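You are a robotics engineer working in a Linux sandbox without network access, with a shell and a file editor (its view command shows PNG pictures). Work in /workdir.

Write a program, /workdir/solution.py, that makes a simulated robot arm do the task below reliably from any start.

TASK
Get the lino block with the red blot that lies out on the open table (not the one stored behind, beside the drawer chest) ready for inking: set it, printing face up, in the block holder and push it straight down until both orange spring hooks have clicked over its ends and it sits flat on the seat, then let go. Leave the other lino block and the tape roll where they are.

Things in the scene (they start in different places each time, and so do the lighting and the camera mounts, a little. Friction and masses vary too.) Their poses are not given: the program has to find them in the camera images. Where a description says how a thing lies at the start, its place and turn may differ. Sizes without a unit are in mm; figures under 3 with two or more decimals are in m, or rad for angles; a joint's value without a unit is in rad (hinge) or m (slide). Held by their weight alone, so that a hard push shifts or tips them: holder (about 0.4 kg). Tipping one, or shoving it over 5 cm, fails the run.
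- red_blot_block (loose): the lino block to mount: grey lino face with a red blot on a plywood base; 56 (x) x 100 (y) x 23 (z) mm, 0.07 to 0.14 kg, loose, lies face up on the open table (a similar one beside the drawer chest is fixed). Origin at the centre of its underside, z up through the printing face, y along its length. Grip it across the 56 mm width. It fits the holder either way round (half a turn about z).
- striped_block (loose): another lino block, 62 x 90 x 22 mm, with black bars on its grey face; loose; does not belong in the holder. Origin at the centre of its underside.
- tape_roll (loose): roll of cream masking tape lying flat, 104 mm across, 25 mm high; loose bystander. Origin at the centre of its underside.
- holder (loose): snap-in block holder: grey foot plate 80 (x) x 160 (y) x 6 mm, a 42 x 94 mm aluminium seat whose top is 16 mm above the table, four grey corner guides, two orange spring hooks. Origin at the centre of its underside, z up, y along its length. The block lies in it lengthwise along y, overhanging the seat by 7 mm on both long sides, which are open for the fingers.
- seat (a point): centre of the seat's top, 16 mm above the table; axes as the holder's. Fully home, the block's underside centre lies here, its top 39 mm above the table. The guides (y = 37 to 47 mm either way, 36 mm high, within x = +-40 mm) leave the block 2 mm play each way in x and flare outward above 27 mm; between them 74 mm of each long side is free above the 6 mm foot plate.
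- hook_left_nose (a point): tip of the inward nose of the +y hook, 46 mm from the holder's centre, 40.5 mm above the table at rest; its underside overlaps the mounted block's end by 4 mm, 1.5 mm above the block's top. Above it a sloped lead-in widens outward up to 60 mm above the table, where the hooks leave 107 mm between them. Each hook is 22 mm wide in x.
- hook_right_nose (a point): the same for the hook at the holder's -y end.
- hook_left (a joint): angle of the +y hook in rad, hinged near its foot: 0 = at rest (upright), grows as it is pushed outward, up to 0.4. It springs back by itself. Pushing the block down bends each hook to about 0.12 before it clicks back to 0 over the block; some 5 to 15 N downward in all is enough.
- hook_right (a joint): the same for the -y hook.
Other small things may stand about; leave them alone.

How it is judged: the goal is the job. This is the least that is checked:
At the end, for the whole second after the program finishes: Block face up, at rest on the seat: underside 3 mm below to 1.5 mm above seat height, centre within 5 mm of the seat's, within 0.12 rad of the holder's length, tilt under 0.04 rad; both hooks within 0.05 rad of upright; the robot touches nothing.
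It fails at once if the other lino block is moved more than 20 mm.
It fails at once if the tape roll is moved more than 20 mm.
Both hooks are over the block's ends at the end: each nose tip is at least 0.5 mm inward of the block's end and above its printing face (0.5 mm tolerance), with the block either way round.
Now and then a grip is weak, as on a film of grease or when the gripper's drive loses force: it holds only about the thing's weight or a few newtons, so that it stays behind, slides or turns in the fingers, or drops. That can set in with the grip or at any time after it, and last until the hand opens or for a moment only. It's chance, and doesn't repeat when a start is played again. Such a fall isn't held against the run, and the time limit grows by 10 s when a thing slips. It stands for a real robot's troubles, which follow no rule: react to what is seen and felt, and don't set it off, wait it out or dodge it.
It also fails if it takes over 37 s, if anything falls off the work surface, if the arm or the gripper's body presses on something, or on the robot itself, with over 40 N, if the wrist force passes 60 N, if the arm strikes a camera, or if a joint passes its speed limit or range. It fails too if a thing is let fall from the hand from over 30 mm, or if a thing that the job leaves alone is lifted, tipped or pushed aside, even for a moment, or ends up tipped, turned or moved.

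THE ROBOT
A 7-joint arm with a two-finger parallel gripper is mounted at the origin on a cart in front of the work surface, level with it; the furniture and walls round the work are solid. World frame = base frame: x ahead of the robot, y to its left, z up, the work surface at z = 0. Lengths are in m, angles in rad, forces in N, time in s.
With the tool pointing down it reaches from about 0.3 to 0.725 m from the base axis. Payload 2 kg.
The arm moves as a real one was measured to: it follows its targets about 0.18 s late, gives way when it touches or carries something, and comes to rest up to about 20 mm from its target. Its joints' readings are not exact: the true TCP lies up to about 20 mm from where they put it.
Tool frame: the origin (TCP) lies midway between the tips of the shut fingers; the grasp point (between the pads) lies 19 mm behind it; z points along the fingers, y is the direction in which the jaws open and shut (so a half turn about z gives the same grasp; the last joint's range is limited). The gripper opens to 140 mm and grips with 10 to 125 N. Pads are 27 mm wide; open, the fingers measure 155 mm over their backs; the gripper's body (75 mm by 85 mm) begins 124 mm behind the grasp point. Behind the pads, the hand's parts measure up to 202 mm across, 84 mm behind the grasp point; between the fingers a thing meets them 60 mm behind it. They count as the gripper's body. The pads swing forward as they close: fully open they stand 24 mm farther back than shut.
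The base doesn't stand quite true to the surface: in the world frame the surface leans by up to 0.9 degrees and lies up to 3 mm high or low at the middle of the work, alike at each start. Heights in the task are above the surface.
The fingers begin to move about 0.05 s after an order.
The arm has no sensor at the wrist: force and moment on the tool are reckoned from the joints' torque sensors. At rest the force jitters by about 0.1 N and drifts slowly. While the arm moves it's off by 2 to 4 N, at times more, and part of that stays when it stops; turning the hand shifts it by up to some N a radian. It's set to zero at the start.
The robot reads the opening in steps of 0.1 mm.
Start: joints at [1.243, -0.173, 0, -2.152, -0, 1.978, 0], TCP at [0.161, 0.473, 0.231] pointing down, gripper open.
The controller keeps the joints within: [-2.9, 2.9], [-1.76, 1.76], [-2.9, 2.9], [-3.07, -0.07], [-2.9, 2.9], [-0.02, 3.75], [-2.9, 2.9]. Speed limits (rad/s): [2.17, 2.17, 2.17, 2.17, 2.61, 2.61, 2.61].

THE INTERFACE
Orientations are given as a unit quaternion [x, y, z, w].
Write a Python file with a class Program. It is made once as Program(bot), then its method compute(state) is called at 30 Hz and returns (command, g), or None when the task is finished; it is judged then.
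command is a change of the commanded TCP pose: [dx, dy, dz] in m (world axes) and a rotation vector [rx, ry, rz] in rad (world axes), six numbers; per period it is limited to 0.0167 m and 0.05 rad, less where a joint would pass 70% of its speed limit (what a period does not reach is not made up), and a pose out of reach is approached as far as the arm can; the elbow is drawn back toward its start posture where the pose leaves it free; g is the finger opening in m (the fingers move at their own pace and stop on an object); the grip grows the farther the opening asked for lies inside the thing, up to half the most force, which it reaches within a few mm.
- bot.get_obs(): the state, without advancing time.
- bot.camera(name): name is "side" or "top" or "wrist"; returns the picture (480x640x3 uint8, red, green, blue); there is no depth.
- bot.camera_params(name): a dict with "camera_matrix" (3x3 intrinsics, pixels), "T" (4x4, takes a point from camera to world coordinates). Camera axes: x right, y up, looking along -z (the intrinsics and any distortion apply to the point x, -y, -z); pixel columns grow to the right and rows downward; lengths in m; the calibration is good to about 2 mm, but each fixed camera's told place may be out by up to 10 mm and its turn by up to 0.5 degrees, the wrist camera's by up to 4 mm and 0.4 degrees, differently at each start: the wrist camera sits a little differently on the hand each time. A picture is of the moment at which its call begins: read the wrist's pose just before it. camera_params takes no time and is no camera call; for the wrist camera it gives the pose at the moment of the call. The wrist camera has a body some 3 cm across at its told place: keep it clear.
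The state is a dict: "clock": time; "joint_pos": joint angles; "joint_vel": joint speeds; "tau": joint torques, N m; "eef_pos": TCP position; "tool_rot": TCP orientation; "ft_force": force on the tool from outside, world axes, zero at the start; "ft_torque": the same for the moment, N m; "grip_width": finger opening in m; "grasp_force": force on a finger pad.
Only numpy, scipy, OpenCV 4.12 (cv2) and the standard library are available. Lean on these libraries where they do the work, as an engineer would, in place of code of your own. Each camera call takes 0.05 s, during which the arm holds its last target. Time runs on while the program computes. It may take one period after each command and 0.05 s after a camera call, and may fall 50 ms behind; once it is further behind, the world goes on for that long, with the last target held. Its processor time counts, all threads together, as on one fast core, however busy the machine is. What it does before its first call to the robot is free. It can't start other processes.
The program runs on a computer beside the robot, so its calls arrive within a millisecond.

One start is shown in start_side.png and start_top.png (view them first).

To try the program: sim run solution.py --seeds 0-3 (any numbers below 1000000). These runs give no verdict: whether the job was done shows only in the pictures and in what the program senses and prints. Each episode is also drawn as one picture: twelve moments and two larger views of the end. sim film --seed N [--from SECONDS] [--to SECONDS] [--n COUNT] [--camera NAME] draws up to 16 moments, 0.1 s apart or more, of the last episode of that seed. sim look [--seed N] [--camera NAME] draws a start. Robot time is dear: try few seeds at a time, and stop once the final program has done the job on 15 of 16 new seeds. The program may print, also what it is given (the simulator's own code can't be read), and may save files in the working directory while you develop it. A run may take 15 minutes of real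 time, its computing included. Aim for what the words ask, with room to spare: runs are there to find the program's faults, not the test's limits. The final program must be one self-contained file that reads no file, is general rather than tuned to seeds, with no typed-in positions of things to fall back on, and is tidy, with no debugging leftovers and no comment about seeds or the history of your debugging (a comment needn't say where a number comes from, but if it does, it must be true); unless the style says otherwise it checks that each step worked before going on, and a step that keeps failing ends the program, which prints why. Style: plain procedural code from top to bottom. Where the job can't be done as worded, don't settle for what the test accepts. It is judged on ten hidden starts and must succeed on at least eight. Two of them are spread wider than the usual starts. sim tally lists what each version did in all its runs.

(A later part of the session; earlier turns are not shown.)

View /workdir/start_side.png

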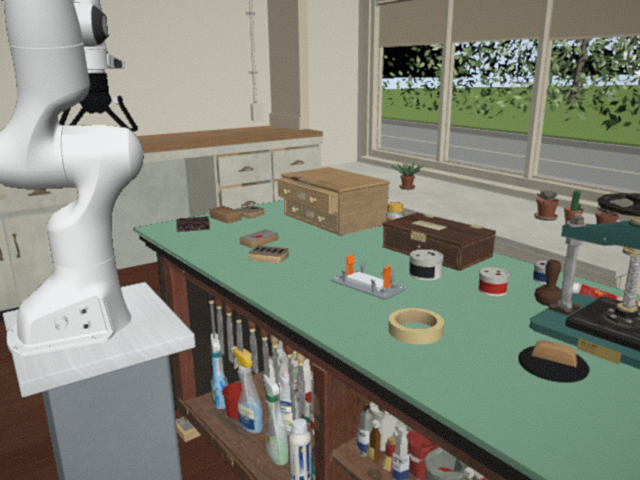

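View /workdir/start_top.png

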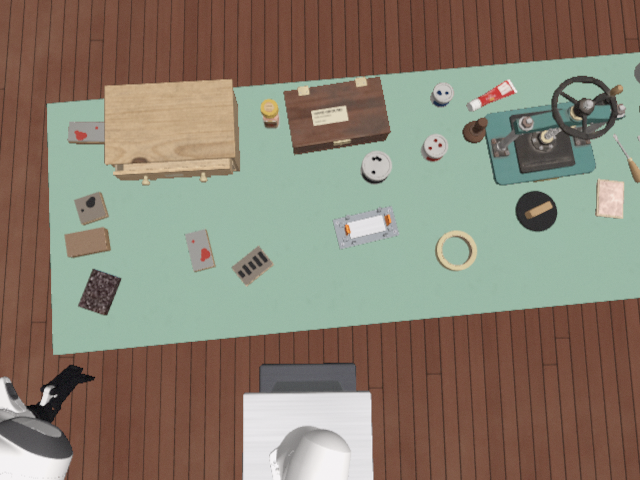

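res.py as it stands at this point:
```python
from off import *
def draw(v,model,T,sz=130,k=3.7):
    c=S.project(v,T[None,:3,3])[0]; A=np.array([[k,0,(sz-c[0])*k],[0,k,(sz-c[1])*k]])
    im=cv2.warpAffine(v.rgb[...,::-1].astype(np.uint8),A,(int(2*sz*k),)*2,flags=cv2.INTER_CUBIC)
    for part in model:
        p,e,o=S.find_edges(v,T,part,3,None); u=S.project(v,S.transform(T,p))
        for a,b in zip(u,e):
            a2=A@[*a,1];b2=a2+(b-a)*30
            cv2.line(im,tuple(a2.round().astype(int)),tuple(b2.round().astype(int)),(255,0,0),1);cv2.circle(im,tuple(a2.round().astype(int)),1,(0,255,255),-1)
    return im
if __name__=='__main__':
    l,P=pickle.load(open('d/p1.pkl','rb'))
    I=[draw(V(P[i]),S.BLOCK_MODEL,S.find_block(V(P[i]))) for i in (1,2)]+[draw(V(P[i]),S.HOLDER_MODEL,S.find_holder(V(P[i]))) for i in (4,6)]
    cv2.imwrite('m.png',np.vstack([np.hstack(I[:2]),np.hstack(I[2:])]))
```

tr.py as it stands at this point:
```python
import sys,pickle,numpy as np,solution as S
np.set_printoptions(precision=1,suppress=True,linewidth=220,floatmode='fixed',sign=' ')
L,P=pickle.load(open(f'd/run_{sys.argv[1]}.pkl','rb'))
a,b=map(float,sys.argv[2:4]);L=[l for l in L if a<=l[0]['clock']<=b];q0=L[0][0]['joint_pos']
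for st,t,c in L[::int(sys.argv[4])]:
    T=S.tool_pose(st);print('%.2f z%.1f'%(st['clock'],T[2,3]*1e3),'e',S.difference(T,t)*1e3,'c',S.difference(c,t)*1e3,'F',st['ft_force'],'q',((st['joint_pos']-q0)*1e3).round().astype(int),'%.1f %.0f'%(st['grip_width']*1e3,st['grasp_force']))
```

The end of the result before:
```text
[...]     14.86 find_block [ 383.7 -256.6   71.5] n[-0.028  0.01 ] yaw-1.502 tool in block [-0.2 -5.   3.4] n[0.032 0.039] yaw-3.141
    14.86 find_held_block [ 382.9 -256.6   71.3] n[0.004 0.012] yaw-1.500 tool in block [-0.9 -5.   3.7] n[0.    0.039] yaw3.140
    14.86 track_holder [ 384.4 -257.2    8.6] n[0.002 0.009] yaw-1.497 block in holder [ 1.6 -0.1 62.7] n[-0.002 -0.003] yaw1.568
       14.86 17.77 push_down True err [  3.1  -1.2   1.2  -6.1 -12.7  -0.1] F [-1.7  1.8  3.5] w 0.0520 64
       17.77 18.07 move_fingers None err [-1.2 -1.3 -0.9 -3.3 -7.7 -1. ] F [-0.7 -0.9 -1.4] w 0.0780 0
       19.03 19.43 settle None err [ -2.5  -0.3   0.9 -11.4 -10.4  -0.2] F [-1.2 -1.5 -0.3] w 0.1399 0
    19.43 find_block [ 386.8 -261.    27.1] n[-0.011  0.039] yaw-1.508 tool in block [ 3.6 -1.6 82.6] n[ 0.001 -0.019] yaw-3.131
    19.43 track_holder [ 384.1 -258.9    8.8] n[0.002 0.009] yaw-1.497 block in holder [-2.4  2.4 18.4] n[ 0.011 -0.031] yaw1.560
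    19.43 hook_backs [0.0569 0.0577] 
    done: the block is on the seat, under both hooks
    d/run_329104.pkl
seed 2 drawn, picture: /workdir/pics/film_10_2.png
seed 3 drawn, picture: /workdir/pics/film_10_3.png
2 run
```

```bash
cd /workdir; cat > r2.py <<'E'
from res import *
import sys
I=[]
for a in sys.argv[1:]:
    n,k=a.split(':');P=pickle.load(open(f'd/run_{n}.pkl','rb'))[1]
    for i in k.split(','):
        v=V(P[int(i)]);I.append(draw(v,S.BLOCK_MODEL,S.find_block(v),110,4))
cv2.imwrite('m.png',np.vstack([np.hstack(I[:2]),np.hstack(I[2:])]))
E
python3 r2.py 314321:6,8 329104:2,5; python3 tr.py 314321 14.9 20.1 3; echo;  python3 tr.py 314321 23.8 26.1 3
```

View /workdir/m.png

```text
     sup 0.86
     sup 0.90
     sup 0.98
     sup 0.89
14.91 z85.0 e [-0.6 -0.3  0.1  7.4 12.7  0.4] c [  9.4  -6.0   4.5 -15.8  -7.8 -12.5] F [ 0.2 -0.2 -2.1] q [ 0  0  0  0  0  0  0] 51.8 62
15.11 z85.1 e [ 0.1  0.1  1.5  8.6 10.5 -1.6] c [  9.4  -6.1   4.5 -16.7  -8.8 -12.5] F [-0.4  0.4 -2.0] q [-5  0  5  0 -1  2  1] 51.8 62
15.21 z85.1 e [ 0.2 -0.1  3.5  8.0 10.1 -1.0] c [  9.4  -6.0   4.4 -17.5  -9.8 -12.4] F [-0.6  0.3 -1.9] q [-7  0  7  0 -2  2  1] 51.8 62
15.31 z84.9 e [ 0.7 -0.4  6.3  6.9  9.1 -0.4] c [  9.0  -5.7   3.9 -18.2 -10.7 -12.6] F [-0.1  0.6 -1.9] q [-9  0 10  0 -4  4  2] 51.8 62
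15.41 z84.0 e [ 1.4 -0.7  9.1  5.8  7.7 -0.4] c [  8.3  -5.3   3.2 -18.8 -11.5 -12.4] F [ 0.7  0.5 -0.7] q [-12   2  14   0  -5   8   3] 51.8 62
15.51 z81.9 e [ 2.4 -1.0  9.6  4.7  6.5 -0.4] c [  7.3  -4.9   2.3 -19.2 -12.1 -12.1] F [-0.2  1.3  0.6] q [-16   7  17   0  -7  14   5] 51.8 62
15.61 z78.3 e [ 3.2 -1.2  7.3  3.6  5.6 -0.4] c [  6.0  -4.4   1.8 -19.6 -12.6 -12.0] F [-0.1  0.9  0.1] q [-19  13  21  -1  -8  22   6] 51.8 62
15.71 z74.0 e [ 3.1 -1.3  4.1  2.8  5.8 -0.3] c [  4.9  -3.9   1.9 -19.9 -13.2 -12.0] F [-0.0 -0.8 -0.2] q [-22  19  24  -5 -10  32   7] 51.8 62
15.81 z70.7 e [ 2.8 -0.4  2.3  3.4  5.4 -0.2] c [  4.1  -4.0   2.4 -20.2 -13.7 -11.9] F [-0.3  0.8 -1.1] q [-24  21  28  -9 -10  40   8] 51.8 62
15.91 z69.3 e [ 2.6  0.3  2.8  2.8  4.8  0.4] c [  3.2  -4.4   2.7 -20.5 -14.2 -12.1] F [-0.6  1.2  0.6] q [-26  22  32 -13 -12  45  10] 51.8 62
16.01 z68.7 e [ 2.4 -0.1  4.5  1.9  4.0  0.3] c [  2.4  -4.1   2.6 -20.7 -14.6 -12.2] F [-0.7  0.8  1.8] q [-29  22  34 -16 -14  48  11] 51.8 62
16.11 z67.7 e [ 2.2 -0.4  6.1  1.8  2.5 -0.1] c [  1.6  -3.8   2.2 -20.8 -14.9 -12.1] F [-0.9  1.3  2.1] q [-32  22  36 -18 -14  52  11] 51.8 62
16.21 z66.3 e [ 2.1 -0.4  7.5  1.6  0.6 -0.2] c [  1.0  -3.7   1.7 -21.0 -14.9 -11.9] F [ 0.6  0.9  2.4] q [-35  22  39 -23 -15  59  11] 51.8 62
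16.31 z64.5 e [ 1.8  0.0  9.1  1.1 -1.3 -0.1] c [  0.4  -3.8   1.0 -21.1 -14.8 -12.0] F [ 0.9  0.5  2.5] q [-37  22  42 -29 -16  66  12] 51.8 62
16.41 z62.7 e [ 1.5  0.3 11.1  0.4 -3.3  0.1] c [ -0.1  -3.9  -0.0 -21.2 -14.5 -12.1] F [ 0.8  0.3  2.4] q [-40  22  45 -34 -17  74  13] 51.8 62
16.51 z60.2 e [ 0.9  0.6 13.1  0.3 -5.0 -0.0] c [ -0.3  -4.2  -1.4 -21.2 -14.0 -12.1] F [ 1.8 -0.0  1.9] q [-42  22  47 -41 -17  83  14] 51.8 62
16.61 z56.1 e [-0.4  0.5 13.4 -0.1 -4.9 -0.1] c [  0.2  -4.3  -2.4 -21.2 -13.5 -12.0] F [ 0.3  1.0  1.3] q [-45  25  50 -48 -18  94  14] 51.8 62
16.71 z49.9 e [-1.7  0.9 10.6  0.7 -3.4 -0.1] c [  1.1  -4.6  -2.5 -21.2 -13.1 -12.0] F [ 1.0 -0.2  0.1] q [-47  33  52 -54 -18 106  14] 51.8 62
16.81 z43.3 e [-2.1  1.4  6.5  1.2 -1.5  0.4] c [  1.9  -5.3  -1.7 -21.3 -13.0 -12.2] F [ 0.3 -1.2 -0.4] q [-49  43  55 -57 -19 117  14] 51.8 62
16.91 z37.9 e [-2.0  1.3  2.8  0.8  0.2  0.7] c [  2.5  -5.7  -0.6 -21.4 -13.0 -12.5] F [ 0.2 -1.7  0.5] q [-51  54  57 -57 -20 126  15] 51.8 63
17.01 z35.3 e [-2.1  0.3  0.2 -0.8  0.9  0.2] c [  3.4  -5.4  -4.2 -21.4 -13.2 -12.5] F [-0.7 -0.0  5.3] q [-53  59  58 -57 -22 131  17] 51.8 63
17.11 z35.6 e [-1.9  0.2  0.5 -1.3  0.3 -0.8] c [  4.0  -5.5  -8.6 -21.2 -13.2 -11.9] F [-0.4 -0.7  1.8] q [-54  58  60 -57 -23 131  19] 51.8 63
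17.21 z35.4 e [-1.7  0.2  0.3 -1.4  0.1 -1.2] c [  4.6  -5.7 -13.7 -21.1 -13.2 -11.5] F [-1.1 -0.2  3.7] q [-56  59  62 -57 -24 132  20] 51.8 63
17.31 z35.2 e [-1.1  0.1  0.1 -2.3 -1.4 -1.5] c [  4.8  -5.7 -19.9 -20.9 -13.1 -11.0] F [-1.6  0.1  6.1] q [-58  59  64 -57 -26 134  21] 51.8 63
17.41 z34.9 e [-0.0 -0.2 -0.2 -4.0 -4.1 -1.5] c [  4.6  -5.5 -25.6 -20.6 -12.7 -10.5] F [-2.2  0.6  9.1] q [-59  61  65 -57 -27 138  23] 51.8 64
17.51 z34.6 e [ 1.3 -0.8 -0.5 -6.3 -7.5 -1.4] c [  3.8  -5.0 -30.5 -20.0 -12.0 -10.1] F [-1.9  0.7 11.9] q [-60  62  67 -57 -30 144  25] 51.8 64
17.61 z34.4 e [ 1.7 -1.0 -0.7 -7.5 -8.3 -1.0] c [  3.0  -4.6 -33.9 -19.2 -11.2  -9.9] F [-3.2  1.3 14.7] q [-61  62  68 -57 -32 145  26] 51.8 64
17.71 z34.2 e [ 1.7 -1.0 -0.9 -8.0 -8.0 -0.9] c [  2.5  -4.4 -36.5 -18.4 -10.4  -9.6] F [-3.5  1.4 16.8] q [-62  63  69 -57 -33 145  27] 51.8 64
17.81 z34.2 e [ 1.7 -0.9 -0.9 -8.1 -7.9 -0.9] c [  1.9  -4.0 -38.5 -17.6  -9.6  -9.3] F [-4.1  1.8 18.4] q [-63  63  71 -57 -34 146  28] 51.8 64
17.91 z34.1 e [ 1.7 -0.9 -1.0 -8.0 -7.9 -0.9] c [  1.3  -3.7 -39.9 -16.9  -8.9  -9.0] F [-4.4  1.8 19.5] q [-64  63  72 -57 -35 146  29] 51.8 64
18.01 z34.1 e [ 1.7 -0.9 -1.0 -7.8 -7.9 -0.9] c [  0.7  -3.4 -30.9 -16.1  -8.1  -8.8] F [-4.5  1.9 20.6] q [-66  63  73 -57 -35 146  29] 51.8 65
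18.11 z34.1 e [ 1.7 -0.9 -1.0 -7.7 -8.1 -0.8] c [  0.1  -3.1 -21.8 -15.3  -7.3  -8.5] F [-4.4  1.9 20.3] q [-67  63  75 -57 -35 146  29] 51.8 65
18.21 z34.3 e [ 1.8 -1.0 -0.8 -7.5 -8.5 -0.9] c [ -0.5  -2.7 -14.0 -14.6  -6.5  -8.3] F [-3.8  1.6 15.9] q [-68  62  76 -57 -35 146  29] 51.8 64
18.31 z34.6 e [ 1.9 -1.1 -0.5 -7.4 -9.0 -1.1] c [ -1.2  -2.3  -7.8 -13.9  -5.7  -7.9] F [-2.3  1.3 11.7] q [-70  62  77 -57 -36 146  29] 51.8 64
18.41 z34.8 e [ 2.0 -1.2 -0.3 -7.1 -9.6 -1.4] c [ -1.9  -1.8  -3.2 -13.2  -4.7  -7.4] F [-2.2  1.0  8.5] q [-71  61  78 -57 -36 146  29] 51.8 63
18.51 z35.1 e [  2.1  -1.3  -0.0  -6.8 -10.1  -1.7] c [ -2.7  -1.3   0.4 -12.5  -3.8  -6.8] F [-1.8  0.6  6.0] q [-73  61  79 -57 -36 146  29] 51.8 63
18.61 z35.2 e [  2.1  -1.4   0.1  -6.4 -10.5  -2.0] c [ -2.9  -1.2   1.4 -12.3  -3.4  -6.6] F [-1.7  0.5  3.9] q [-74  61  81 -57 -36 146  29] 51.8 63
18.71 z34.8 e [ 1.7 -1.2 -0.3 -5.5 -9.9 -2.3] c [ -2.9  -1.2   1.4 -12.3  -3.4  -6.6] F [ 0.0 -0.9 -0.6] q [-76  61  82 -58 -36 146  29] 66.9 0
18.81 z34.3 e [ 1.0 -1.1 -0.8 -4.7 -8.9 -2.8] c [ -2.9  -1.2   1.4 -12.3  -3.4  -6.6] F [ 0.1 -0.2 -0.8] q [-78  61  84 -59 -36 146  29] 78.0 0
18.91 z34.1 e [-0.1 -0.0 -1.6  0.1  0.0 -0.1] c [-3.6  0.0  2.4 -8.0  5.2 -3.5] F [ 0.2  0.0 -0.8] q [-79  61  85 -59 -36 146  29] 78.0 0
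19.01 z34.1 e [-0.1 -0.0 -9.0  0.4 -0.0 -0.3] c [-3.6  0.0  2.5 -8.0  5.2 -3.3] F [ 0.1  0.1 -0.7] q [-80  61  85 -59 -36 146  29] 78.0 0
19.11 z34.1 e [ -0.0   0.1 -20.6   0.6  -0.1  -0.2] c [-3.6 -0.0  3.3 -8.1  5.2 -3.2] F [ 0.1  0.1 -0.9] q [-81  61  86 -59 -36 146  29] 78.0 0
19.21 z35.6 e [  0.4   0.1 -33.0   0.4  -1.7  -0.0] c [-3.8 -0.1  5.9 -8.1  5.3 -3.3] F [ 0.2  0.3 -1.6] q [-81  58  87 -59 -36 145  29] 78.0 0
19.31 z42.2 e [  0.3   0.5 -40.6   1.3  -0.9  -0.2] c [-3.9 -0.3  9.3 -8.2  5.4 -3.2] F [ 0.6 -0.0 -1.8] q [-81  47  87 -56 -36 129  29] 78.0 0
19.41 z55.8 e [  0.4   0.7 -39.6   2.6   0.5  -0.8] c [-4.0 -0.7 11.9 -8.4  5.4 -2.8] F [ 0.1 -1.5 -2.8] q [-82  27  88 -46 -36  98  29] 78.0 0
19.51 z74.4 e [  1.0   0.7 -30.0   3.4  -0.4  -1.8] c [-4.5 -0.9 12.1 -8.8  5.4 -2.1] F [-0.0 -0.6 -1.3] q [-82   0  88 -33 -36  58  29] 78.0 0
19.61 z93.5 e [  1.4   0.6 -14.4   3.4  -3.7  -2.8] c [-5.1 -1.0 10.1 -9.1  5.7 -1.0] F [-1.3 -0.9  1.2] q [-83 -28  89 -21 -36  21  29] 78.0 0
19.71 z107.7 e [  2.6  -0.9  -0.7 -10.2  -8.9  -6.1] c [-5.4 -1.2  7.0 -9.4  6.4  0.3] F [ 0.3 -2.0  0.8] q [-84 -51  89 -15 -36  -3  29] 80.3 0
19.81 z114.0 e [  2.6  -1.7   5.4 -17.4 -11.5  -8.3] c [-5.4 -1.3  4.3 -9.5  7.4  2.0] F [ 0.8 -0.7  0.5] q [-85 -63  90 -15 -36 -13  29] 104.5 0
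19.91 z113.9 e [  0.8  -2.1   5.2 -15.5  -7.8 -10.1] c [-5.1 -0.7  3.0 -9.1  8.2  5.1] F [ 1.0 -0.4 -1.2] q [-89 -63  93 -15 -36 -18  29] 129.6 0
20.01 z112.6 e [ -0.5  -2.8   3.9 -14.0  -4.8 -11.9] c [-4.6  0.5  2.2 -8.2  8.7  9.4] F [ 1.3 -0.6 -1.6] q [-94 -62  95 -15 -36 -19  29] 139.9 0

23.82 z49.3 e [ 2.2 -0.7  4.4 -4.4 -8.4  1.1] c [  2.7   2.3 -13.8   5.2 -20.1  11.2] F [-5.8  1.2 21.3] q [ 0  0  0  0  0  0  0] 16.0 10
23.93 z49.5 e [ 2.3 -0.7  4.6 -4.4 -8.7  1.1] c [  1.9   2.5  -6.2   5.6 -19.3  10.9] F [-5.0  1.0 16.8] q [ 0  0  0  0  0  0  0] 16.0 8
24.02 z49.6 e [ 2.3 -0.8  4.7 -4.3 -9.0  0.8] c [  1.0   2.8  -0.3   6.0 -18.4  10.7] F [-4.5  1.1 12.9] q [-1 -1  0  0  0  0  0] 16.0 6
24.12 z49.7 e [ 2.4 -0.8  4.8 -4.0 -9.3  0.4] c [  0.2   3.1   4.2   6.4 -17.5  10.6] F [-2.9  0.5  9.6] q [-1 -1  1  0  1  0  0] 16.0 4
24.23 z49.8 e [ 2.4 -0.8  4.9 -3.8 -9.6  0.1] c [ -0.7   3.4   7.6   6.8 -16.6  10.7] F [-2.4  0.4  7.4] q [-1 -1  1  0  1  0  0] 16.0 3
24.32 z49.9 e [ 2.5 -0.8  5.0 -3.7 -9.8 -0.1] c [ -1.0   3.5   8.6   6.9 -16.3  10.7] F [-2.3  0.3  5.4] q [-2 -1  1  0  1  0  0] 16.0 2
24.43 z49.7 e [ 2.1 -0.7  4.8 -3.3 -9.3 -0.4] c [ -1.0   3.5   8.6   6.9 -16.3  10.7] F [-0.6 -0.8  1.6] q [-2 -1  1 -1  1  0  0] 31.2 0
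24.52 z49.4 e [ 1.6 -0.7  4.5 -3.0 -8.5 -0.8] c [ -1.0   3.5   8.6   6.9 -16.3  10.7] F [-0.3 -1.0  1.4] q [-2 -1  1 -1  1  0  0] 51.2 0
24.62 z49.2 e [ 1.3 -0.9  4.3 -2.8 -8.1 -1.2] c [ -1.0   3.5   8.6   6.9 -16.3  10.7] F [ 0.0 -1.2  2.0] q [-3 -1  1 -2  1  0  0] 71.2 0
24.73 z49.2 e [ 1.2 -1.0  4.3 -2.8 -8.0 -1.3] c [ -1.0   3.5   8.6   6.9 -16.3  10.7] F [ 0.0 -1.3  1.9] q [-3 -1  2 -2  1  0  0] 78.0 0
24.82 z49.2 e [ 0.0  0.0 -1.5  0.0 -0.0  0.0] c [-2.2  4.4  4.3  9.6 -8.2 12.1] F [-0.0 -1.4  1.9] q [-3 -1  2 -2  1  0  0] 78.0 0
24.93 z49.1 e [ 0.0  0.1 -8.4  0.1 -0.0  0.1] c [-2.2  4.4  4.4  9.6 -8.2 12.1] F [ 0.2 -1.5  2.0] q [-3 -1  2 -2  1  0  0] 78.0 0
25.02 z49.3 e [  0.1   0.1 -18.9   0.1  -0.2   0.1] c [-2.3  4.3  5.2  9.6 -8.2 12.0] F [ 0.2 -1.6  1.3] q [-3 -1  2 -2  1  0  0] 78.0 0
25.12 z51.5 e [  1.0  -0.3 -29.1  -1.1  -3.4   0.1] c [-2.8  4.5  7.1  9.6 -8.0 12.0] F [ 0.8 -1.1  0.5] q [-3 -5  2 -2  1  0  0] 78.0 0
25.23 z58.2 e [  1.1  -0.3 -34.5  -1.8  -5.7  -0.1] c [-3.3  4.7  9.7  9.8 -7.4 12.1] F [ 0.7 -1.0 -2.4] q [ -4 -17   2  -1   1 -11   0] 78.0 0
25.32 z70.4 e [  0.3  -0.1 -31.9  -1.4  -5.1  -0.5] c [-3.1  4.6 11.5 10.0 -6.8 12.4] F [ 0.2 -1.1 -3.5] q [ -4 -37   2   4   1 -37   0] 78.0 0
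25.43 z86.3 e [ -0.1   0.1 -21.2  -1.3  -5.7  -0.8] c [-2.9  4.5 11.4 10.1 -6.3 12.7] F [-0.7  0.4 -0.4] q [ -4 -62   2  13   1 -71   0] 78.0 0
25.52 z101.7 e [-0.6 -1.1 -6.2 -2.2 -9.1 -1.1] c [-2.9  4.4  9.4 10.2 -5.6 13.1] F [ 0.4 -2.1  2.3] q [  -4  -85    2   22    1 -100    0] 78.0 0
25.62 z111.6 e [ -2.2  -6.3   3.9  -4.3 -15.6  -1.6] c [-2.9  4.3  6.6 10.5 -4.5 13.4] F [-0.4 -1.7  1.5] q [  -4 -101    2   26    1 -117    0] 96.2 0
25.73 z114.0 e [ -3.8 -10.3   6.5  -5.1 -19.4  -0.4] c [-2.5  4.4  4.6 10.8 -3.2 13.0] F [-0.6 -2.0 -0.3] q [  -4 -106    4   26    1 -121    0] 121.2 0
25.82 z112.8 e [ -4.0  -8.0   5.3  -2.7 -17.0   4.9] c [-1.7  4.3  3.5 11.0 -2.0 10.3] F [ 0.7 -2.1  0.6] q [  -4 -104   10   26    1 -123    0] 139.8 0
25.93 z110.9 e [ -3.2  -3.1   3.4   0.4 -13.9  12.3] c [-0.9  3.8  2.8 10.9 -0.8  4.8] F [ 1.9 -1.8  0.6] q [  -4 -101   17   26    1 -124    0] 139.9 0
26.02 z108.9 e [ -2.9   0.0   1.3   2.6 -11.1  16.9] c [ 0.1  3.3  2.6 10.6  0.2 -1.6] F [ 2.1 -0.8  1.0] q [  -4  -98   22   26    1 -124    0] 139.9 0
```

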